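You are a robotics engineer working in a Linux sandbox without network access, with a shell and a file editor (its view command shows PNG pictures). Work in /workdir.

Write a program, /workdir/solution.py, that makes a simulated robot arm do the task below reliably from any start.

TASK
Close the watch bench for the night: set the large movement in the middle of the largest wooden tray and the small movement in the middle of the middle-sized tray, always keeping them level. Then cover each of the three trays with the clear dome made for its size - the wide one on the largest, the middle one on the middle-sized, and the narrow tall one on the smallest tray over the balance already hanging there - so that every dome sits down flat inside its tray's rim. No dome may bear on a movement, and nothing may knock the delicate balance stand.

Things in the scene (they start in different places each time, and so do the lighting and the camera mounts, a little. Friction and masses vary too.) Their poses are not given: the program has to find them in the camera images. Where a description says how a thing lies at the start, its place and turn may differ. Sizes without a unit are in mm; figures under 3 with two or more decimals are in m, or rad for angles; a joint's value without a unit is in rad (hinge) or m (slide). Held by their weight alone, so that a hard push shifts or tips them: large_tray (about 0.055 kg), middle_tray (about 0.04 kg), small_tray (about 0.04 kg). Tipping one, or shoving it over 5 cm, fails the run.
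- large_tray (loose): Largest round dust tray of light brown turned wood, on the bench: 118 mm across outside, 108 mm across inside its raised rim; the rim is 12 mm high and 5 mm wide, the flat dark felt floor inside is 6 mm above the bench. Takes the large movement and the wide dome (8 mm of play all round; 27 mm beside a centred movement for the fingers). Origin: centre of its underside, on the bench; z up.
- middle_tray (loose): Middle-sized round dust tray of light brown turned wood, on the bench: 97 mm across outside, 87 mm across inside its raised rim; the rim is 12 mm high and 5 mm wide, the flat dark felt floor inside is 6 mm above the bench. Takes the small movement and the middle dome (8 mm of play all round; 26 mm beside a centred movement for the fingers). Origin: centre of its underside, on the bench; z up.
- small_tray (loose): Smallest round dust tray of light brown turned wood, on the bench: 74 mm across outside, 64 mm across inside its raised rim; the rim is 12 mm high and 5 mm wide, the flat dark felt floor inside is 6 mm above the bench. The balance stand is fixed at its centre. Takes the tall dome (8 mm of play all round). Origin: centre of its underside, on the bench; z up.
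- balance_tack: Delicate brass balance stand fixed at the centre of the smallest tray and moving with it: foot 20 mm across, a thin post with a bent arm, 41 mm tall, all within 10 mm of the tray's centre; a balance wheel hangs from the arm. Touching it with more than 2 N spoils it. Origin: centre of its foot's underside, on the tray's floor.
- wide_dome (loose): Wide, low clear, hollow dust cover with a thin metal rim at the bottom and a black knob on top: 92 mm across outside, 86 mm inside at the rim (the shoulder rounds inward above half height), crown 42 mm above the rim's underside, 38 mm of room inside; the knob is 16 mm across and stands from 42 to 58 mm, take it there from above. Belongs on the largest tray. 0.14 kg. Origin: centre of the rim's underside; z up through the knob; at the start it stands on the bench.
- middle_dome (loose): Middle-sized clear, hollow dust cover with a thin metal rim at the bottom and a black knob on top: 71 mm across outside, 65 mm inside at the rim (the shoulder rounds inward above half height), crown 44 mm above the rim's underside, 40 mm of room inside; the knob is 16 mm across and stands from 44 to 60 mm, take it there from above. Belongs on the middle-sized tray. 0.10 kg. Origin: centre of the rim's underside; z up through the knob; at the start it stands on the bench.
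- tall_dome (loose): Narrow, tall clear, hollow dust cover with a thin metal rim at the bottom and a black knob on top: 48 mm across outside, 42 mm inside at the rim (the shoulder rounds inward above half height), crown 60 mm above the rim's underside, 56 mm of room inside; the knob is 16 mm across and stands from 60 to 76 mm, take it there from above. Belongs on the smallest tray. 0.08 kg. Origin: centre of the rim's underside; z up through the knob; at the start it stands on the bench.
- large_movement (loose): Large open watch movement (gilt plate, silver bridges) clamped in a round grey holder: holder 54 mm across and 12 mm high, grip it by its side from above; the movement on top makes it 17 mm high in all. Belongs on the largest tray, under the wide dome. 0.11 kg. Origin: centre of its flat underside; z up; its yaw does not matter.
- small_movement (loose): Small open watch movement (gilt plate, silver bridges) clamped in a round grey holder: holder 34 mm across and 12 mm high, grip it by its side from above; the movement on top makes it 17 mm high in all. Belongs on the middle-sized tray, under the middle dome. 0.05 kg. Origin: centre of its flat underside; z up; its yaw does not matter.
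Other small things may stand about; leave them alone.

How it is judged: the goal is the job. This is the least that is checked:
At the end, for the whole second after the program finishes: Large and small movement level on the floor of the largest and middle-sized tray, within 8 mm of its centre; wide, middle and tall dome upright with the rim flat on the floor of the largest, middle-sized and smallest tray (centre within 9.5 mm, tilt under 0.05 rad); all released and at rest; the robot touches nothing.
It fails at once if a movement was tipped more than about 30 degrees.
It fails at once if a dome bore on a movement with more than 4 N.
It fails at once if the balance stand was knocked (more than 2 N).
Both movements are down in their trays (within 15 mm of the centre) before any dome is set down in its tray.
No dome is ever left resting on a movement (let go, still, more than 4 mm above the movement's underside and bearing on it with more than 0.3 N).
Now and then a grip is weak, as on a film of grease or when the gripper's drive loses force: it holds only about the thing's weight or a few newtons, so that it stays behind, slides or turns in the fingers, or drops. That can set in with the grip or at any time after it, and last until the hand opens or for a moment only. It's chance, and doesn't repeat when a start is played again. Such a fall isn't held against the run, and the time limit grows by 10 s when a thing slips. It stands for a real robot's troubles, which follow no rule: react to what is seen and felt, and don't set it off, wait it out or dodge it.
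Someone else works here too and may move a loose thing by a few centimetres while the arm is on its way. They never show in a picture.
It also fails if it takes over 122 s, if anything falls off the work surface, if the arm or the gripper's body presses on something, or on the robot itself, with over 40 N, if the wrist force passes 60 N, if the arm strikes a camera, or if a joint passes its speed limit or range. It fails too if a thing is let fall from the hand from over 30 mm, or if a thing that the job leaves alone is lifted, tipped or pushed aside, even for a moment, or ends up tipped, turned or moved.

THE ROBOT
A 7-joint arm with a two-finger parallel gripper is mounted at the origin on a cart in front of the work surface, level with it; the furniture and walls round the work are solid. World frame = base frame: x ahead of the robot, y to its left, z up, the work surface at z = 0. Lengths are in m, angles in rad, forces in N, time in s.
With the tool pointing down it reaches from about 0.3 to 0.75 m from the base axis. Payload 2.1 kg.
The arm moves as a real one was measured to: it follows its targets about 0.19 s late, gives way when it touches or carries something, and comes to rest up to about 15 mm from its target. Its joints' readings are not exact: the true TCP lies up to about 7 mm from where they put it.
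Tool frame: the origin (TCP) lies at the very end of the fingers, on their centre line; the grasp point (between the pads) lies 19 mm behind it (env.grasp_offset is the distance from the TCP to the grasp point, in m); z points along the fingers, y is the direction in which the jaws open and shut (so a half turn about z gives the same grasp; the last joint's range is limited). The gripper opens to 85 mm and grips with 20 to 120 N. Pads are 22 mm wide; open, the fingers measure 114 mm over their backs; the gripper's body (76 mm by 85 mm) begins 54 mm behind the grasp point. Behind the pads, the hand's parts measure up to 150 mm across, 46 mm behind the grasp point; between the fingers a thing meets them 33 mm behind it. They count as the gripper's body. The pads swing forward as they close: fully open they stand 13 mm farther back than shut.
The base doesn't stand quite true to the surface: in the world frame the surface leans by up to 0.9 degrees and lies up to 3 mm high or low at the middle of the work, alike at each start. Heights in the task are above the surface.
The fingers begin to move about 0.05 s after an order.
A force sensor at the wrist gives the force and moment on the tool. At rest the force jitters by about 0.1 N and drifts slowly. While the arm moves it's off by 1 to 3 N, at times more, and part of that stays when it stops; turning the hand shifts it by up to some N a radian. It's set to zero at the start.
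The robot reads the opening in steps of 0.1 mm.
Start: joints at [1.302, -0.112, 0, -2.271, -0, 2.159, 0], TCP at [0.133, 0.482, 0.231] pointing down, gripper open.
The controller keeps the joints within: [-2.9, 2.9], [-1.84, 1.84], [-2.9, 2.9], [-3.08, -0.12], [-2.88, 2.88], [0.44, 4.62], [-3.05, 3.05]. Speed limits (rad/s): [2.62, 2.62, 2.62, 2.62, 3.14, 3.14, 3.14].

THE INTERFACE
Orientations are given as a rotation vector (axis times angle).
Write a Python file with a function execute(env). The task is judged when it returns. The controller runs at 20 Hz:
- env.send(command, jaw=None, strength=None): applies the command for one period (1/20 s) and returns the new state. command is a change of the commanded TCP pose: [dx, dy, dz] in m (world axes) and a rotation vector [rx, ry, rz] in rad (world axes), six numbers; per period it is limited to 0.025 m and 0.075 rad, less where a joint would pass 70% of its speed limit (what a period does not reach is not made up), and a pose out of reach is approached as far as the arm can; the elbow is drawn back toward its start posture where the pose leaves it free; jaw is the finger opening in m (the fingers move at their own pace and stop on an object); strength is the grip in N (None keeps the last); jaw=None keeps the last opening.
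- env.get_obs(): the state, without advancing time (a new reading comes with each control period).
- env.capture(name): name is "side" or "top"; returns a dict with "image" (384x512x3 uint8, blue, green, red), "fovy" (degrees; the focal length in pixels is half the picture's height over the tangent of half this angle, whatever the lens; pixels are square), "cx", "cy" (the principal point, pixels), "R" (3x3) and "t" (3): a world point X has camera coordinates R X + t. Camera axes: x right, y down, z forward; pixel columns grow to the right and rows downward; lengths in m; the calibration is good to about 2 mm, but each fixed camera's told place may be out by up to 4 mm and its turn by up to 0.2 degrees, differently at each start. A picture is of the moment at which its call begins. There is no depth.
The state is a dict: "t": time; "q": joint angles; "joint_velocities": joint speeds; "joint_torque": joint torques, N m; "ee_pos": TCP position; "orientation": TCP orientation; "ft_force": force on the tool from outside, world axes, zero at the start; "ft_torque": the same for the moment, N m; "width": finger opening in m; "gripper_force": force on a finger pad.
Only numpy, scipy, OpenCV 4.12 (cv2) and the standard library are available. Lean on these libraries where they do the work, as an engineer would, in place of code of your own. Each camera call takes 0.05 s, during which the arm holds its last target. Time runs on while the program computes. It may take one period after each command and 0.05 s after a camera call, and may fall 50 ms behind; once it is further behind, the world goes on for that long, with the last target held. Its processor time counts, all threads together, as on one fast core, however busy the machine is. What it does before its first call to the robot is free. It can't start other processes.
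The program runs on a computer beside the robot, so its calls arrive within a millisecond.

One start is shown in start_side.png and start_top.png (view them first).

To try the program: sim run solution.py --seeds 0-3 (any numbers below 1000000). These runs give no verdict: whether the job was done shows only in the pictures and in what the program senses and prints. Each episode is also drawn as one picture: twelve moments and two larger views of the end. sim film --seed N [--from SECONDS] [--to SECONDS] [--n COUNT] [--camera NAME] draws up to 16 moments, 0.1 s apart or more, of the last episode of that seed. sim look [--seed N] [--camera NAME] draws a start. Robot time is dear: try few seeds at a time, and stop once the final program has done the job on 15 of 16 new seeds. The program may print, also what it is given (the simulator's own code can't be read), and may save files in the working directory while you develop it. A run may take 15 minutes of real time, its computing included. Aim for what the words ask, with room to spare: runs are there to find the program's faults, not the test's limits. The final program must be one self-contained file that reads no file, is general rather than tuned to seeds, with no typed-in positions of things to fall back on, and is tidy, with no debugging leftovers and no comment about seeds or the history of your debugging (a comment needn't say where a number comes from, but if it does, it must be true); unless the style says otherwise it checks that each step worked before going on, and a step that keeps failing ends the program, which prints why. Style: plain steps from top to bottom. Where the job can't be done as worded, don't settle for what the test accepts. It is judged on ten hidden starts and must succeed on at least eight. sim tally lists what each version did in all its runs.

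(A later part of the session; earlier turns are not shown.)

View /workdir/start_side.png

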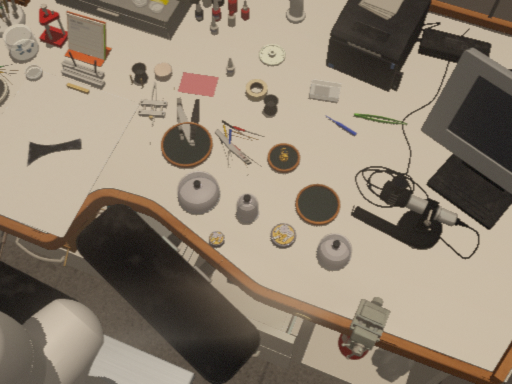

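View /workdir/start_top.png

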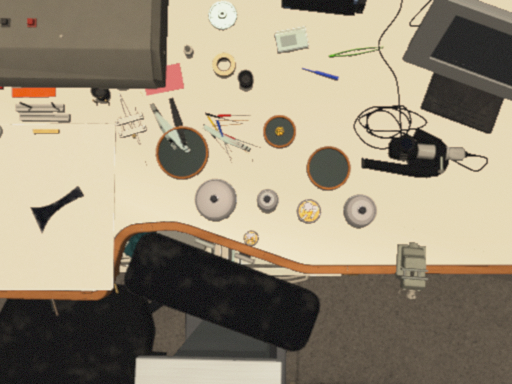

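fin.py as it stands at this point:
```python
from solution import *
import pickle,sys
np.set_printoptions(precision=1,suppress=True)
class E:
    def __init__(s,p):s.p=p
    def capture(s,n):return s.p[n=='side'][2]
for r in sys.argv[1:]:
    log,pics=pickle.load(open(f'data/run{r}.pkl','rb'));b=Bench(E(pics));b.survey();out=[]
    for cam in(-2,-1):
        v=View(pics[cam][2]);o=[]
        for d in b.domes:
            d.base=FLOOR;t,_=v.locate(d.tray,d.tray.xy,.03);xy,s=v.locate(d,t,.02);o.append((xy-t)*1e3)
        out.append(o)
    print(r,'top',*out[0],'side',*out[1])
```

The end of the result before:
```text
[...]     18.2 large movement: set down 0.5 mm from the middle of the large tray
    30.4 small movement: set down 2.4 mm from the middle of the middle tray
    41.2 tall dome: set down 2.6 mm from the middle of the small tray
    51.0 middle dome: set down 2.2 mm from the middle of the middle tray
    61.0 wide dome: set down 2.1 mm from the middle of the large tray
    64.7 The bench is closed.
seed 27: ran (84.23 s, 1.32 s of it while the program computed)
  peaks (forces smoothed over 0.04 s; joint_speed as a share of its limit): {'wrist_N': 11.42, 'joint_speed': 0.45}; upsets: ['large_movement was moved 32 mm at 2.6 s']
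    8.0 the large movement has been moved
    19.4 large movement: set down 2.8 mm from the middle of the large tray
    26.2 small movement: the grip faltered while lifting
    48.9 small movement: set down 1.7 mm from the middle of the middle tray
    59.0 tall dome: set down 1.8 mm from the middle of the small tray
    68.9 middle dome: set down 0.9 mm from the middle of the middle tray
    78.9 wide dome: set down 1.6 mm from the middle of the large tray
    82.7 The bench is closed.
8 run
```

```bash
cd /workdir; python3 - <<'E'
import pickle,numpy as np
np.set_printoptions(precision=1,suppress=True,linewidth=200)
for r,a,b in((22,25.2,31),(25,12,17),(27,25.1,31)):
    log,_=pickle.load(open(f'data/run{r}.pkl','rb'));print(r,' '.join('%.0f:%.1f/%.0f'%(l['ee_pos'][2]*1e3,l['width']*1e3,l['gripper_force']) for l in [l for l in log if a<l['t']<b][::3]))
for r in range(20,28):
    log,_=pickle.load(open(f'data/run{r}.pkl','rb'));F=np.array([l['ft_force'] for l in log]);ev=[];last=-9
    for i in range(10,len(log)):
        d=F[i]-np.median(F[max(0,i-40):i],0)
        if np.linalg.norm(d)>2.6:
            if log[i]['t']-last>.6:ev.append('%.0fs z%.0f w%.0f %.0fN'%(log[i]['t'],log[i]['ee_pos'][2]*1e3,log[i]['width']*1e3,np.linalg.norm(d)))
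            last=log[i]['t']
    print(r,' | '.join(ev))
E
python3 fin.py 20 21 22 23 24 25 26 27; ls pics | grep _24; cp pics/film_*_24.png pics/f.png
```

View /workdir/pics/f.png

```bash
cd /workdir; cat solution.py
```

```text
22 1:56.0/0 1:35.2/1 3:31.5/50 2:32.5/25 8:32.8/20 29:32.8/20 59:32.8/20 87:32.8/20 101:32.8/20 103:32.8/20 101:32.8/20 99:32.8/20 96:32.8/20 94:32.8/20 92:32.8/20 91:32.8/20 89:32.8/20 87:32.8/20 82:32.8/20 72:32.8/20 61:32.8/20 51:32.8/20 41:32.8/20 31:32.8/20 22:32.8/20 16:32.8/20 13:32.8/20 11:32.8/20 8:32.8/20 4:32.8/20 1:32.9/20 -1:38.9/0 -1:50.9/0 -1:50.9/0 -1:50.9/0 7:50.9/0 32:50.9/0 66:50.9/0 98:50.9/0
25 -1:76.0/0 -1:55.9/0 1:51.8/52 1:52.6/27 6:52.9/22 27:52.9/22 58:52.9/22 85:52.9/22 100:52.9/22 101:52.9/22 99:52.9/22 96:52.9/22 94:52.9/22 92:52.9/22 90:52.9/22 89:52.9/22 87:52.9/22 85:52.9/22 80:52.9/22 70:52.9/22 58:52.9/22 48:52.9/22 38:52.9/22 28:52.9/22 20:52.9/22 14:52.9/22 12:52.9/22 9:52.9/22 6:52.9/22 2:52.9/22 -1:52.9/21 -2:58.8/0 -2:71.0/0 -2:71.0/0
27 1:56.0/0 1:42.8/0 2:31.5/49 2:31.5/50 5:33.4/10 21:33.4/9 49:33.4/9 79:33.4/9 98:33.4/9 103:33.4/9 101:33.4/9 101:33.4/9 99:33.4/9 96:33.4/9 94:33.4/9 93:33.4/9 92:33.4/9 90:33.4/9 85:33.4/9 77:33.4/9 66:33.4/9 55:33.4/9 45:33.4/9 35:33.4/9 25:33.4/9 18:33.4/9 14:33.4/9 12:33.4/9 9:33.4/9 6:33.4/9 2:33.4/9 -1:33.4/10 -1:33.6/8 -3:46.9/0 -4:51.6/0 -4:51.6/0 -1:51.6/0 13:51.6/0 43:51.6/0 78:51.6/0
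20 11s z-9 w76 12N | 14s z104 w52 3N | 18s z6 w52 3N | 24s z-4 w56 15N | 31s z10 w32 4N | 36s z65 w14 3N | 36s z86 w13 3N | 37s z159 w13 3N | 41s z69 w13 7N | 42s z131 w42 3N | 46s z46 w14 5N | 48s z151 w13 3N | 52s z56 w13 6N | 57s z46 w14 5N | 61s z52 w13 3N | 65s z170 w58 3N
21 10s z-10 w76 14N | 17s z7 w52 5N | 23s z-4 w56 16N | 26s z106 w32 3N | 30s z9 w32 3N | 35s z64 w14 3N | 40s z70 w13 6N | 45s z48 w14 6N | 45s z69 w13 3N | 50s z56 w13 4N | 55s z47 w14 5N | 56s z142 w14 3N | 60s z54 w14 6N
22 11s z-9 w76 3N | 13s z2 w52 3N | 18s z7 w52 23N | 24s z-4 w56 18N | 30s z-0 w33 3N | 40s z-4 w56 18N | 47s z8 w32 3N | 53s z78 w13 3N | 57s z69 w13 6N | 62s z48 w14 4N | 67s z54 w13 6N | 68s z129 w42 3N | 72s z45 w14 5N | 73s z137 w13 3N | 77s z55 w13 5N
23 11s z-8 w76 18N | 13s z19 w52 3N | 18s z6 w52 3N | 23s z-5 w56 25N | 29s z7 w32 8N | 35s z72 w13 3N | 36s z158 w13 3N | 39s z73 w13 5N | 44s z50 w14 6N | 45s z144 w13 3N | 49s z54 w13 3N | 54s z45 w14 5N | 55s z140 w13 3N | 59s z53 w13 3N
24 11s z-10 w76 6N | 13s z5 w52 3N | 14s z101 w52 3N | 18s z6 w52 3N | 24s z-3 w56 17N | 31s z8 w32 5N | 37s z73 w13 3N | 41s z73 w13 3N | 47s z46 w14 5N | 51s z53 w14 6N | 56s z46 w14 5N | 61s z53 w13 7N
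25 2s z179 w42 3N | 11s z-9 w76 6N | 13s z6 w53 3N | 17s z-1 w53 3N | 27s z-9 w76 18N | 29s z6 w52 3N | 34s z8 w52 21N | 40s z-4 w56 14N | 47s z7 w32 4N | 53s z72 w14 3N | 57s z69 w14 4N | 62s z48 w14 4N | 67s z53 w13 9N | 72s z44 w14 5N | 73s z135 w13 3N | 78s z54 w13 5N
26 7s z117 w42 3N | 10s z-9 w76 3N | 12s z10 w52 3N | 17s z5 w52 10N | 22s z-4 w56 15N | 29s z10 w32 3N | 35s z63 w14 4N | 40s z71 w13 4N | 45s z48 w14 5N | 50s z56 w13 8N | 54s z47 w14 5N | 60s z51 w13 11N
27 2s z156 w42 3N | 11s z-9 w76 6N | 18s z5 w52 8N | 23s z-5 w56 20N | 30s z-1 w34 3N | 41s z-5 w56 20N | 47s z7 w32 3N | 49s z133 w42 3N | 52s z62 w14 4N | 55s z167 w13 3N | 58s z73 w13 7N | 63s z49 w14 4N | 68s z53 w13 9N | 73s z46 w14 4N | 78s z51 w14 3N
20 top [1.1 1.6] [ 1.5 -1. ] [1.6 1.1] side [1.  1.5] [ 1.6 -1.7] [1.8 1.2]
21 top [1.7 0.6] [0.7 1.2] [1.9 1.5] side [2.3 1.2] [0.8 1. ] [1.3 1.5]
22 top [ 0.7 -1.6] [1.1 0.5] [ 3.7 -0. ] side [ 1.2 -1.4] [1.4 0.7] [3.9 0.3]
23 top [-0.4 -0.9] [1.9 0.6] [-0.8 -0.3] side [ 0.  -1.1] [2.6 0.8] [-0.9 -1.4]
24 top [1.2 0.9] [ 0.4 -0.9] [1.5 2.8] side [1.3 1.1] [ 0.9 -0.4] [0.2 0.6]
25 top [ 0.6 -1.2] [ 1.6 -0.5] [2.  2.4] side [ 1.1 -0.5] [ 1.5 -0.3] [1.6 2. ]
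26 top [3.3 1.1] [ 2.6 -1.3] [ 0.7 -1.8] side [3.1 1. ] [ 2.5 -1.1] [-0.6 -2.1]
27 top [1.4 2.1] [0.9 1. ] [ 1.3 -0.2] side [1.4 1.7] [1.5 1.1] [ 0.8 -1.2]
film_24_0.png
film_24_1.png
film_45_24.png
```

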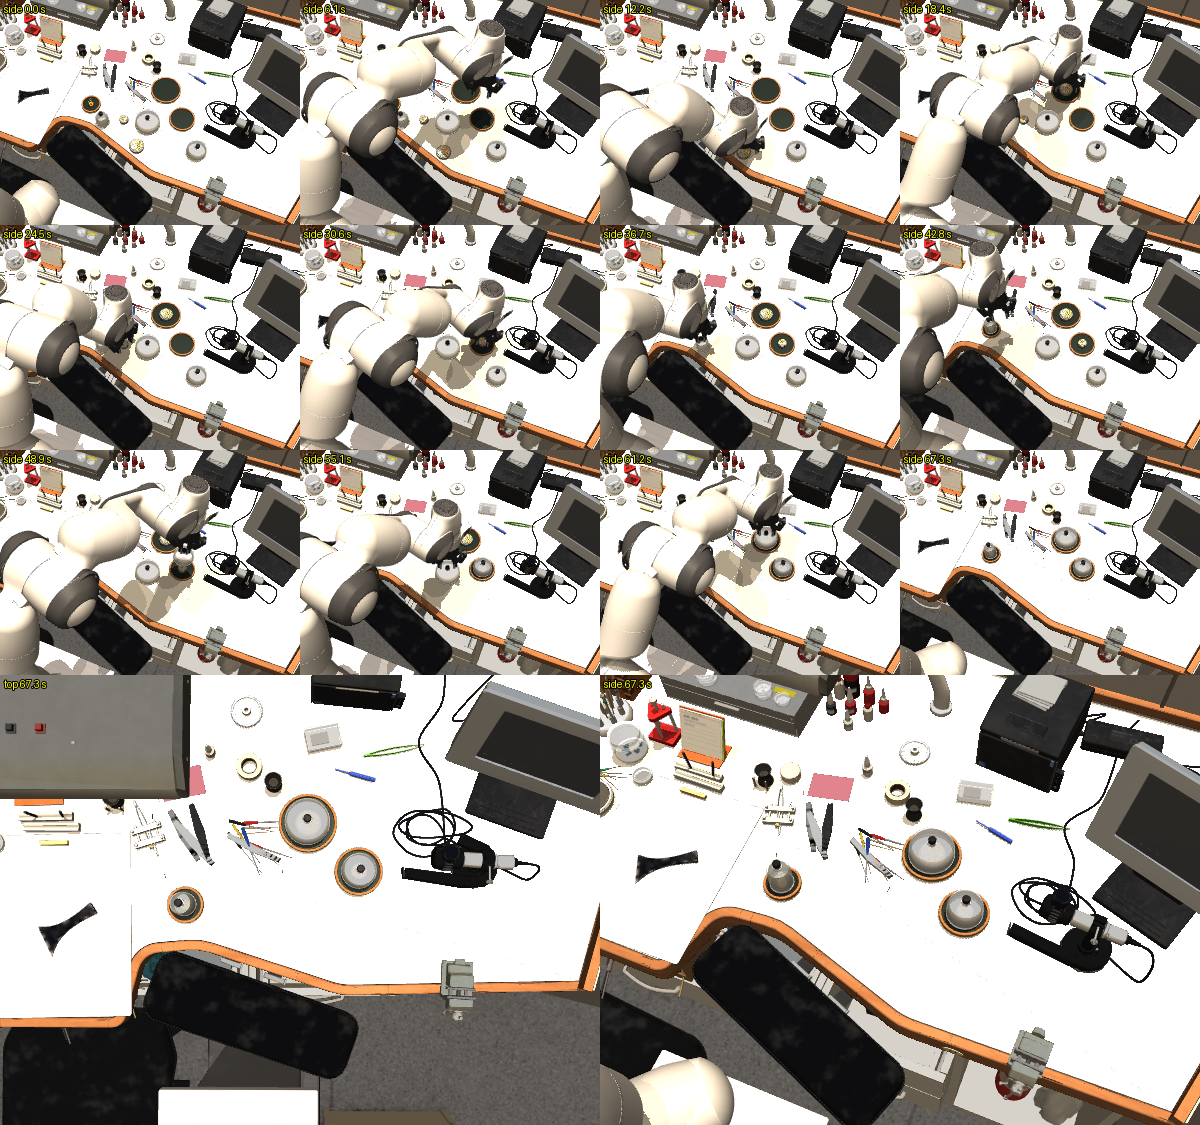

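```text
"""Close the watch bench: movements into their trays, then a dome over each tray.

Things are found by matching pictures of them, drawn from their dimensions, against the
camera images. Their places are kept as the side camera sees them, because that camera
still sees the work with the hand above it. Touching the bench and sighting the
fingertips tie those places to the arm's own readings. Lengths are in metres.
"""
from collections import Counter
from dataclasses import dataclass

import cv2
import numpy as np
from scipy.spatial.transform import Rotation

cv2.setNumThreads(1)

# The scene and the hand
REACH = (0.30, 0.75)        # distances from the base at which the hand can work
FLOOR = 0.006               # a tray's floor above the bench
RIM_WIDTH = 0.005
HOLDER_HEIGHT = 0.012
KNOB = 0.016                # a knob's width and height
STAND_RADIUS, STAND_TOP = 0.010, 0.047
PAD_HALF_WIDTH, FINGER_THICKNESS = 0.011, 0.0145

# Seeing
COARSE, FINE = 0.003, 0.0015    # grid steps for searching the bench and for measuring
NOISE = 0.02                    # picture contrast that counts as none, the bench being 1
MIN_SCORE = {"tray": 0.58, "movement": 0.47, "dome": 0.78, "hand": 0.56}
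SIGHTING_WIDTH = 0.042          # an opening at which the wrist hides neither finger

# Moving
PERIOD = 0.05
SPEED, ACCELERATION, TURN_RATE = 0.4, 1.0, 1.1
CREEP = 0.02                    # the speed at which contact is made
LAG = np.array([0.38, 0.38, 0.32, 0.38])    # the arm as two first-order lags, per period
GAIN_P, GAIN_I, GAIN_D = 0.45, 0.16, 0.6
BIAS_LIMIT = np.array([0.025] * 3 + [0.06] * 3)
GRIP, CONTACT_FORCE = 50.0, 2.0     # N

# The job
TRAVEL_HEIGHT = 0.120       # the empty hand's TCP above the bench
CARRY_HEIGHT = 0.100        # a carried thing's underside above the bench
CENTRED = 0.0055            # a thing nearer than this to its tray's middle is in place
ATTEMPTS = 5


class StepFailed(Exception):
    """A step did not have the effect it should have had."""


@dataclass(eq=False)
class Thing:
    name: str
    kind: str
    radius: float
    height: float
    tray: "Thing" = None    # where it belongs
    xy: np.ndarray = None   # centre, as the side camera sees it
    base: float = 0.0       # underside above the bench
    seated: bool = False    # set down flat in its tray, and seen to be in the middle


@dataclass
class Hold:
    """How a thing was gripped."""
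    yaw: float
    below: float            # from the TCP down to its underside
    ahead: float            # from the TCP along the pads to its centre


def distance(a, b):
    return np.linalg.norm(np.asarray(a) - b, axis=-1)


def finger_setback(width):
    """How far the fingertips stand behind the TCP: they swing on a link as they open."""
    return 0.0572 - np.sqrt(0.0575 ** 2 - (width / 2 - 0.0055) ** 2)


# ---------------------------------------------------------------- seeing

def cylinder(radius, bottom, top):
    angles = np.linspace(0, 2 * np.pi, 48, endpoint=False)
    return np.array([[radius * np.cos(a), radius * np.sin(a), z]
                     for a in angles for z in (bottom, top)])


def box(xs, ys, zs):
    return np.array([[x, y, z] for x in xs for y in ys for z in zs])


class View:
    """One camera picture, with its colours taken relative to the bench's."""

    def __init__(self, shot, white=None):
        image = shot["image"].astype(np.float32)
        focal = image.shape[0] / 2 / np.tan(np.radians(shot["fovy"]) / 2)
        lens = np.array([[focal, 0, shot["cx"]], [0, focal, shot["cy"]], [0, 0, 1]])
        self.projection = lens @ np.c_[shot["R"], shot["t"]]
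        self.eye = -shot["R"].T @ shot["t"]
        if white is None:
            sample = image[::4, ::4].reshape(-1, 3)
            brightness = sample.sum(axis=1)
            white = np.median(sample[brightness > np.median(brightness)], axis=0)
        self.white = white
        blue, green, red = cv2.split(image / white.astype(np.float32))
        self.light = (green + red) / 2
        self.detail = self.light / (cv2.GaussianBlur(self.light, (0, 0), 3) + 0.1)   # little moved by shadows
        self.wood = (2 * red - green - blue) / (red + green + blue + 0.5)
        yellowness = np.clip(((green - blue) - 0.7 * (red - green)) / (0.1 * self.light + 0.01), 0, 1)
        self.gilt = yellowness * (green - blue) / (red + green + blue + 0.5)

    def slant(self, xy, z=0.0):
        """Sideways travel of the line of sight through a point, per unit of height."""
        return (self.eye[:2] - xy) / (self.eye[2] - z)

    def flatten(self, channel, xy, z, half, step):
        """The channel on a level square grid around xy at height z; rows run along x."""
        corner = xy - half * step
        grid = np.array([[0, step, corner[0]], [step, 0, corner[1]], [0, 0, z], [0, 0, 1]])
        return cv2.warpPerspective(channel, self.projection @ grid, (2 * half + 1,) * 2,
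                                   flags=cv2.INTER_CUBIC | cv2.WARP_INVERSE_MAP,
                                   borderMode=cv2.BORDER_REPLICATE)

    def draw(self, parts, xy, z, step):
        """Template and mask of convex parts, painted in order as seen from this camera.

        A part is (corner points relative to xy and z, shade); shade None masks it out.
        """
        slant = self.slant(xy, z)
        outlines = [(points[:, :2] - points[:, 2:] * slant) / step for points, _ in parts]
        half = int(max(np.abs(outline).max() for outline in outlines)) + 2
        fine, size = 3, 2 * half + 1
        canvas = np.zeros((size * fine, size * fine, 2), np.float32)
        for outline, (_, shade) in zip(outlines, parts):
            pixels = np.round((outline[:, ::-1] + half) * fine + 1).astype(np.int32)
            cv2.fillConvexPoly(canvas, cv2.convexHull(pixels), (0, 0) if shade is None else (shade, 1))
        canvas = cv2.resize(canvas, (size, size), interpolation=cv2.INTER_AREA)
        shades, cover = cv2.split(cv2.GaussianBlur(canvas, (0, 0), 0.0012 / step))
        return shades / np.maximum(cover, 1e-3), (cover > 0.5).astype(np.float32)

    def match(self, channel, parts, xy, z, reach, step):
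        """Correlation with the drawn parts for each grid place within reach of xy."""
        template, mask = self.draw(parts, xy, z, step)
        patch = self.flatten(channel, xy, z, len(mask) // 2 + round(reach / step), step)
        weights = mask / mask.sum()
        template -= (template * weights).sum()
        template /= np.sqrt((template ** 2 * weights).sum())
        variance = correlate(patch ** 2, weights) - correlate(patch, weights) ** 2
        return correlate(patch, template * weights) / np.sqrt(np.abs(variance) + NOISE ** 2)

    def scores(self, thing, xy, reach, step):
        """How well the thing fits the picture at each grid place within reach of xy."""
        r = thing.radius
        if thing.kind == "tray":
            r -= 0.002      # blur carries the rim's colour inward, over the dark felt
            parts = [(cylinder(r + 0.005, -thing.height, 0), 0),
                     (cylinder(r, -thing.height, 0), 0.6), (cylinder(r, 0, 0), 1),
                     (cylinder(r - RIM_WIDTH, 0, 0), 0), (cylinder(r - 0.012, 0, 0), None)]
            return self.match(self.wood, parts, xy, thing.height, reach, step)
        if thing.kind == "movement":
            z = thing.base + HOLDER_HEIGHT
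            around, plate = cylinder(r + 0.004, -HOLDER_HEIGHT, 0), cylinder(r - 0.0035, 0, 0.002)
            holder = cylinder(r, -HOLDER_HEIGHT, 0)
            on_bench = self.match(self.detail, [(around, 1), (holder, 0.45), (plate, 0.9)], xy, z, reach, step)
            on_felt = self.match(self.light, [(around, 0.25), (holder, 0.45), (plate, 0.9)], xy, z, reach, step)
            gilt = self.match(self.gilt, [(around, 0), (plate, 1)], xy, z, reach, step)
            return 0.6 * np.maximum(on_bench, on_felt) + 0.4 * gilt
        parts = [(cylinder(0.85 * KNOB, -0.003, 0.003), 1), (cylinder(KNOB / 2, -0.003, 0.003), 0)]
        return self.match(self.light, parts, xy, thing.base + thing.height - 0.006, reach, step)

    def outline_score(self, dome, xy):
        """The share of the dome's outline, around a knob at xy, that shows as an edge."""
        half, radius = 60, round(dome.radius * 1000)
        patch = self.flatten(self.light, xy, dome.base + 0.010, half, 0.001)
        polar = cv2.warpPolar(patch, (half, 72), (half, half), half, cv2.INTER_LINEAR)
        edges = np.abs(polar[:, 3:] - polar[:, :-3])[:, radius - 4:radius + 2].max(axis=1)
        return np.clip(edges / 0.1, 0, 1).mean()

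    def locate(self, thing, near, reach, avoid=()):
        """The thing's best place within reach of near, and its score.

        avoid lists (centre, radius) of circles in which it cannot be.
        """
        scores = self.scores(thing, near, reach, FINE)
        places = grid_places(scores, near, FINE)
        for xy, radius in avoid:
            scores[distance(places, xy) < radius] = 0
        return summit(scores, places)

    def locate_hand(self, empty, tcp, yaw, width):
        """Where the open fingers are seen to be, level with tcp, and the score of that fit.

        empty is a view without the arm; where it is as dark as a finger nothing is learnt.
        """
        turn = Rotation.from_euler("z", yaw)

        def tips(start, end, inside, outside):
            """A level rectangle at each fingertip, from its near edge and from its gripping face."""
            return [turn.apply(box(np.array([start, end]) - PAD_HALF_WIDTH,
                                   side * (np.array([inside, outside]) + width / 2),
                                   [finger_setback(width)])) for side in (-1, 1)]

        around = tips(-0.006, 0.013, -0.006, FINGER_THICKNESS + 0.004)
        pads, backs = tips(0, 0.013, 0, 0.008), tips(0.005, 0.013, 0.008, FINGER_THICKNESS)
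        parts = [(points, -1) for points in around] + [(points, 1) for points in pads + backs]
        template, mask = self.draw(parts, tcp[:2], tcp[2], FINE)
        template *= mask / np.abs(template * mask).sum()
        half = len(mask) // 2 + round(0.020 / FINE)
        light, behind = (view.flatten(view.light, tcp[:2], tcp[2], half, FINE) for view in (self, empty))
        behind = np.minimum(behind, cv2.dilate(light, np.ones((11, 11))))   # allows for shadows
        shade = np.percentile(light, 15)
        contrast = np.maximum(behind - shade, 0)
        dark = np.clip((shade + behind - 2 * light) / (contrast + NOISE), -1, 1)
        scores = correlate(dark * (contrast > 0.15), template)
        return summit(scores, grid_places(scores, tcp[:2], FINE))


def correlate(patch, template):
    return cv2.matchTemplate(patch.astype(np.float32), template, cv2.TM_CCORR)


def grid_places(scores, centre, step):
    return centre + (np.moveaxis(np.indices(scores.shape), 0, -1) - len(scores) // 2) * step


def summit(scores, places):
    """The place of the highest score, to a fraction of a grid step, and that score."""
    i, j = np.unravel_index(scores.argmax(), scores.shape)
    if not (0 < i < len(scores) - 1 and 0 < j < len(scores) - 1):
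        return places[i, j], 0.0
    before, after = scores[[i - 1, i], [j, j - 1]], scores[[i + 1, i], [j, j + 1]]
    shift = (after - before) / (2 * (2 * scores[i, j] - before - after) + 1e-9)
    return places[i, j] + shift * FINE, float(scores[i, j])


def peaks(scores, places, least, count):
    """The places of the highest local maxima within the arm's reach."""
    radius = distance(places, 0)
    found = (scores == cv2.dilate(scores, np.ones((9, 9)))) & (scores > least)
    found &= (radius > REACH[0]) & (radius < REACH[1])
    return places[found][np.argsort(-scores[found])[:count]]


class Field:
    """A quantity that varies gently over the bench: a plane fitted to its measurements."""

    def __init__(self, size):
        self.rows = [[1e-3, 0, 0], [0, 0.07, 0], [0, 0, 0.07]]   # flat until shown otherwise
        self.values = [np.zeros(size)] * 3
        self.measured = False

    def add(self, xy, value):
        self.rows.append([1, *xy])
        self.values.append(np.atleast_1d(value))
        self.measured = True

    def at(self, xy):
        plane = np.linalg.lstsq(np.array(self.rows), np.array(self.values), rcond=None)[0]
        return np.squeeze(np.r_[1, xy] @ plane)


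class Bench:
    """What is known of the things on the bench, and of where the arm finds them."""

    def __init__(self, env):
        self.env = env
        large = Thing("large tray", "tray", 0.059, 0.012)
        middle = Thing("middle tray", "tray", 0.0485, 0.012)
        small = Thing("small tray", "tray", 0.037, 0.012)
        self.trays, self.balance_tray = [large, middle, small], small
        self.movements = [Thing("large movement", "movement", 0.027, 0.017, large),
                          Thing("small movement", "movement", 0.017, 0.017, middle)]
        self.domes = [Thing("wide dome", "dome", 0.046, 0.058, large),
                      Thing("middle dome", "dome", 0.0355, 0.060, middle),
                      Thing("tall dome", "dome", 0.024, 0.076, small)]
        self.things = self.trays + self.movements + self.domes
        self.surface = Field(1)     # the arm's z reading with the TCP on the bench
        self.offset = Field(2)      # where the side camera sees the TCP, less the arm's reading
        self.empty = None           # the latest side view without the arm

    def level(self, xy):
        return float(self.surface.at(xy))

    def learn_level(self, xy, level):
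        """Note a felt height of the bench, unless the hand must have felt something else."""
        if abs(level - self.level(xy)) < (0.005 if self.surface.measured else 0.011):
            self.surface.add(xy, level)

    def aim(self, xy):
        """The arm's x and y readings that put the TCP over a place seen at xy."""
        return xy + self.empty.slant(xy) * self.level(xy) - self.offset.at(xy)

    def taken(self, thing):
        """Circles in which a match for the thing would be something else."""
        if thing.kind == "tray":
            return []
        circles = [(other.xy, other.radius + 0.005) for other in self.things
                   if other.kind == thing.kind and other is not thing and other.xy is not None]
        if thing.kind == "movement":
            circles.append((self.balance_tray.xy, 1.5 * STAND_RADIUS))
        return circles

    def track(self, view, thing, near, reach):
        """Update the thing's place if it is seen within reach of near; say whether it was."""
        xy, score = view.locate(thing, near, reach, self.taken(thing))
        unmoved = thing.xy is not None and distance(xy, thing.xy) < 0.004
        if score < MIN_SCORE[thing.kind] * (0.7 if unmoved else 1):
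            return False
        in_tray = thing.kind != "tray" and any(distance(xy, tray.xy) < tray.radius for tray in self.trays)
        base = FLOOR if in_tray else 0.0
        thing.xy, thing.base = xy + view.slant(xy) * (base - thing.base), base
< truncated lines 314-384 >
...xy, KNOB / 2, top))
        return [np.array(column) for column in zip(*solids)]

    def grasp_yaw(self, thing, width, tip_height):
        """The yaw nearest to facing the camera at which the open hand clears the neighbours."""
        centres, radii, tops = self.obstacles(thing)
        # The hand as blocks: height above the fingertips, half width, half length along the jaws.
        blocks = [(0.0, PAD_HALF_WIDTH, width / 2 + FINGER_THICKNESS),
                  (0.030, 0.020, width / 2 + 0.027), (0.050, 0.020, 0.075), (0.060, 0.038, 0.043)]

        def merit(turn):
            into_hand = Rotation.from_euler("z", -self.facing(thing.xy) - turn).as_matrix()[:2, :2]
            places = np.abs((centres - thing.xy) @ into_hand.T)
            gap = 0.008     # more room than this is of no use
            for rise, *half_size in blocks:
                gaps = distance(np.maximum(places - half_size, 0), 0) - radii
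                gap = gaps[tops > tip_height + rise].min(initial=gap)
            return gap - 0.002 * abs(turn)

        return self.facing(thing.xy) + max(np.radians(np.arange(-90, 91, 6)), key=merit)


# ---------------------------------------------------------------- moving

def pointing_down(yaw):
    return Rotation.from_euler("xz", [np.pi, yaw])


def limited(vector, length):
    return vector * min(1.0, length / (np.linalg.norm(vector) + 1e-12))


class Arm:
    """Drives the hand, pointing down, through poses (x, y, z, yaw).

    The arm lags and stops short, so its readings are compared with a lagged copy of the
    target, and a PID controller turns the difference into a bias on the command.
    """

    def __init__(self, env):
        self.env = env
        self.read(env.get_obs())
        self.home = self.target = self.halfway = self.expected = self.pose
        self.bias = self.integral = self.error = np.zeros(6)
        self.commanded = self.pose[:3], self.rotation
        self.held_width = None      # the opening at which a thing is held, if one is
        self.faltered = False       # the grip on it has weakened or shifted at some time

    @property
    def holding(self):
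        return self.held_width is not None

    def read(self, state):
        self.rotation = Rotation.from_rotvec(state["orientation"])
        self.along_pads = self.rotation.apply([1, 0, 0])[:2]
        self.pose = np.r_[state["ee_pos"], np.arctan2(self.along_pads[1], self.along_pads[0])]
        self.width, self.pad_force, self.force = state["width"], state["gripper_force"], state["ft_force"]

    def step(self, target, jaw=None, correct=True):
        """One control period toward the target; correct is off while the hand is in contact."""
        self.target = np.array(target, float)
        position, rotation = self.commanded
        wanted = Rotation.from_rotvec(self.bias[3:]) * pointing_down(self.target[3])
        shift = limited(self.target[:3] + self.bias[:3] - position, 0.024)
        turn = limited((wanted * rotation.inv()).as_rotvec(), 0.072)
        self.commanded = position + shift, Rotation.from_rotvec(turn) * rotation
        self.read(self.env.send(np.r_[shift, turn], jaw=jaw, strength=GRIP))

        self.halfway = self.halfway + LAG * (self.target - self.halfway)
        self.expected = self.expected + LAG * (self.halfway - self.expected)
        error = np.r_[self.expected[:3] - self.pose[:3],
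                      (pointing_down(self.expected[3]) * self.rotation.inv()).as_rotvec()]
        if correct:
            lag = np.abs(self.target - self.expected)
            slow = np.array([lag[:2].max() < 0.01] * 2 + [lag[2] < 0.01] + [lag[3] < 0.03] * 3)
            self.integral = np.clip(self.integral + GAIN_I * error * slow, -BIAS_LIMIT, BIAS_LIMIT)
            self.bias = self.integral + GAIN_P * error + GAIN_D * (error - self.error)
        self.error = error
        if self.holding:
            self.faltered |= self.pad_force < GRIP / 2 or abs(self.width - self.held_width) > 0.0006
            if self.width < self.held_width - 0.004:
                self.held_width = None
                raise StepFailed("it slipped out of the fingers")

    def move(self, xy=None, z=None, yaw=None, jaw=None):
        """A smooth straight move; what is not given stays as it is."""
        start = self.target
        goal = np.r_[start[:2] if xy is None else xy, start[2] if z is None else z,
                     start[3] if yaw is None else yaw]
        length, turn = distance(goal[:3], start[:3]), abs(goal[3] - start[3])
        duration = max(1.5 * length / SPEED, np.sqrt(6 * length / ACCELERATION), 1.5 * turn / TURN_RATE)
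        for s in np.linspace(0, 1, int(duration / PERIOD) + 2)[1:]:
            self.step(start + (goal - start) * s * s * (3 - 2 * s), jaw)

    def settle(self, tolerance):
        """Hold the target until the arm has slowed down near it."""
        for _ in range(30):
            before = self.pose[:3]
            self.step(self.target)
            if distance(self.pose[:3], self.target[:3]) < tolerance and distance(self.pose[:3], before) < tolerance / 3:
                return
        if distance(self.pose[:3], self.target[:3]) > tolerance + 0.003:
            raise StepFailed("the arm does not reach its target")

    def lower(self, slow_from, limit):
        """Go straight down to limit, creeping below slow_from; say whether something was met."""
        forces, pressed, speed = [self.force[2]], 0, CREEP
        while self.expected[2] > limit + 0.001:
            astray = distance(self.pose[:2], self.target[:2])
            allowed = np.clip(CREEP + 2.5 * (self.target[2] - slow_from), CREEP, 0.07)
            speed = min(speed + 0.01, allowed if astray < 0.003 else CREEP / 2)
            z = max(self.target[2] - speed * PERIOD, limit)
            self.step(np.r_[self.target[:2], z, self.target[3]], correct=not pressed)
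            pressed = pressed + 1 if self.force[2] - np.median(forces) > CONTACT_FORCE else 0
            forces.append(self.force[2])
            if pressed == 2:
                self.target[2] = self.halfway[2] = self.expected[2] = self.pose[2]
                return True
        return False

    def set_jaw(self, width):
        """Move the fingers and wait until they stop."""
        for periods in range(30):
            before = self.width
            self.step(self.target, jaw=width, correct=False)
            if periods >= 3 and abs(self.width - before) < 0.0002:
                return

    def close_on(self, size):
        """Grip a thing of the given width."""
        self.set_jaw(0.0)
        if abs(self.width - size) > 0.006:
            raise StepFailed(f"the fingers closed to {self.width * 1000:.0f} mm, not on it")
        if self.pad_force < GRIP / 2:
            raise StepFailed("the grip is weak")
        self.held_width, self.faltered = self.width, False

    def release(self, width):
        self.held_width = None
        self.set_jaw(width)


# ---------------------------------------------------------------- the job

def calibrate(arm, bench):
    """Show the fingers to the side camera above each tray, higher up if it cannot make them out."""
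    for height in (TRAVEL_HEIGHT, TRAVEL_HEIGHT + 0.04):
        for tray in sorted(bench.trays, key=lambda tray: distance(tray.xy, arm.pose[:2])):
            arm.move(tray.xy, height, bench.facing(tray.xy), jaw=SIGHTING_WIDTH)
            arm.settle(0.005)
            bench.sight_hand(bench.glance(), arm)
        if bench.offset.measured:
            return
    raise StepFailed("the side camera cannot make out the fingers")


def hover_over(arm, bench, thing, height):
    """Bring the TCP to a height over the thing, following it if it is moved; return the view."""
    for _ in range(4):
        before = thing.xy
        jaw = None if arm.holding else SIGHTING_WIDTH
        arm.move(bench.aim(before), bench.level(before) + height, bench.facing(before), jaw)
        arm.settle(0.005)
        view = bench.glance()
        if not bench.track(view, thing, before, 0.060):
            raise StepFailed(f"the {thing.name} is no longer where it was")
        if distance(thing.xy, before) < 0.008:
            return view
        print(f"the {thing.name} has been moved")
    raise StepFailed(f"the {thing.name} does not stay still")


def grip(arm, bench, thing):
    """Take a dome by its knob or a movement by its holder, and say how it is held."""
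    is_dome = thing.kind == "dome"
    size = KNOB if is_dome else 2 * thing.radius
    opening = size + (0.026 if is_dome else 0.018 if thing.base else 0.022)

    # Look at the fingers, the thing and its neighbours, then come down to just above it.
    view = hover_over(arm, bench, thing, TRAVEL_HEIGHT)
    bench.sight_hand(view, arm)
    for other in bench.movements + bench.domes:
        if other is not thing and not other.seated and distance(other.xy, thing.xy) < 0.16:
            bench.track(view, other, other.xy, 0.035)
    tip_height = thing.base + (thing.height - KNOB + 0.003 if is_dome else 0.0)
    yaw = bench.grasp_yaw(thing, opening, tip_height)
    if abs(yaw - arm.target[3]) > 0.15:
        arm.move(bench.aim(thing.xy), yaw=yaw, jaw=opening)
    level = bench.level(thing.xy)
    arm.move(bench.aim(thing.xy), level + thing.base + thing.height + 0.018, yaw, opening)
    if bench.has_moved(thing):
        raise StepFailed("it was moved from under the fingers")

    # Stop clear of a dome's crown; beside a movement, feel for the surface and rise off it.
    z = level + tip_height
    if is_dome:
        if arm.lower(z + 0.003, z):
            if arm.pose[2] > z + 0.008:
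                raise StepFailed("the fingers met something on the way down")
            arm.move(z=arm.pose[2] + 0.004)
    else:
        z -= finger_setback(opening)
        if not arm.lower(z + 0.008, z - 0.016) or arm.pose[2] > z + 0.013:
            raise StepFailed("the fingers did not find the surface beside it")
        surface = arm.pose[2] + finger_setback(arm.width)
        bench.learn_level(thing.xy, surface - thing.base)
        arm.move(bench.aim(thing.xy), surface + 0.0025 - finger_setback(size))
    arm.settle(0.0025)

    arm.close_on(size)
    return Hold(yaw, below=arm.pose[2] - bench.level(thing.xy) - thing.base,
                ahead=(bench.aim(thing.xy) - arm.pose[:2]) @ arm.along_pads)


def lift(arm, bench, hold):
    arm.move(z=bench.level(arm.pose[:2]) + CARRY_HEIGHT + hold.below)


def let_go(arm, bench, thing):
    arm.release(SIGHTING_WIDTH if thing.kind == "dome" else arm.width + 0.018)
    arm.move(z=bench.level(arm.pose[:2]) + TRAVEL_HEIGHT + 0.015)


def carry(arm, bench, thing, hold):
    """Lift the held thing and bring it over the middle of its tray, above what stands there."""
    tray, tray_was = thing.tray, thing.tray.xy
    lift(arm, bench, hold)
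    if arm.faltered:
        raise StepFailed("the grip faltered while lifting")
    for _ in range(3):
        view = hover_over(arm, bench, tray, CARRY_HEIGHT + hold.below)
        for movement in bench.movements:
            if movement.seated and movement.tray is tray:
                xy, score = view.locate(movement, tray.xy, 0.036)
                credible = score >= MIN_SCORE["movement"] or distance(tray.xy, tray_was) > CENTRED
                if credible and distance(xy, tray.xy) > 0.008:
                    raise StepFailed(f"the {movement.name} has left the middle of its tray")
        arm.move(bench.aim(tray.xy) - hold.ahead * arm.along_pads,
                 bench.level(tray.xy) + STAND_TOP + 0.016 + hold.below)
        if not bench.has_moved(tray):
            return
        lift(arm, bench, hold)
    raise StepFailed(f"the {tray.name} does not stay still")


def set_down(arm, bench, thing, hold):
    """Lower the held thing on to its tray's floor, let go and look at the result."""
    tray = thing.tray
    if arm.faltered and tray is bench.balance_tray:
        raise StepFailed("the grip faltered, so it may hang askew over the balance")
    floor = bench.level(tray.xy) + FLOOR + hold.below
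    touched = arm.lower(floor + 0.008, floor - 0.012)
    early = arm.pose[2] - floor
    if early > 0.016:
        raise StepFailed(f"it met something above the {tray.name}")
    if touched and thing.kind == "movement" and not arm.faltered:
        bench.learn_level(tray.xy, bench.level(tray.xy) + early)
    let_go(arm, bench, thing)
    thing.xy, thing.base = tray.xy, FLOOR
    if thing.kind == "dome" and early > 0.004:
        raise StepFailed("it stopped short of the floor and may be on the rim")

    arm.settle(0.005)
    view = bench.glance()
    if not (bench.track(view, tray, tray.xy, 0.03) and bench.track(view, thing, tray.xy, 0.03)):
        raise StepFailed(f"it is not to be seen in the {tray.name}")
    off_centre = distance(thing.xy, tray.xy)
    thing.seated = off_centre < CENTRED
    print(f"{thing.name}: set down {off_centre * 1000:.1f} mm from the middle of the {tray.name}")


def put_back(arm, bench, thing, hold):
    """Return the held thing to where it was taken from."""
    lift(arm, bench, hold)
    arm.move(bench.aim(thing.xy) - hold.ahead * arm.along_pads, yaw=hold.yaw)
    arm.settle(0.005)
    rest = bench.level(thing.xy) + thing.base + hold.below
    arm.lower(rest + 0.010, rest - 0.012)
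    let_go(arm, bench, thing)


def stand_back(arm, bench):
    """Take the empty hand out of the cameras' view and find everything again."""
    arm.release(min(arm.width + 0.016, 0.085))
    arm.move(z=max(arm.target[2], TRAVEL_HEIGHT + 0.015))
    arm.move(arm.home[:2], arm.home[2], arm.home[3])
    arm.settle(0.02)
    bench.survey()


def transfer(arm, bench, thing):
    """One attempt at putting the thing in its tray. It ends with the hand empty and clear."""
    try:
        hold = grip(arm, bench, thing)
        carry(arm, bench, thing, hold)
        set_down(arm, bench, thing, hold)
        return
    except StepFailed as trouble:
        print(f"{thing.name}: {trouble}")
    try:
        if arm.holding:
            put_back(arm, bench, thing, hold)
    except StepFailed as trouble:
        if arm.holding:
            raise
        print(f"{thing.name}: {trouble}")
    stand_back(arm, bench)


def execute(env):
    arm, bench = Arm(env), Bench(env)
    order = bench.movements + bench.domes[::-1]     # the balance is covered before other domes pass over it
    attempts = Counter()
    try:
        bench.survey()
        calibrate(arm, bench)
        while thing := next((thing for thing in order if not thing.seated), None):
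            if attempts[thing] == ATTEMPTS:
                raise StepFailed(f"the {thing.name} is not in place after {ATTEMPTS} attempts")
            attempts[thing] += 1
            transfer(arm, bench, thing)
            if all(other.seated for other in order):
                stand_back(arm, bench)      # a last check, which may reopen a step
        print("The bench is closed.")
    except StepFailed as trouble:
        print(f"Stopped: {trouble}")
```

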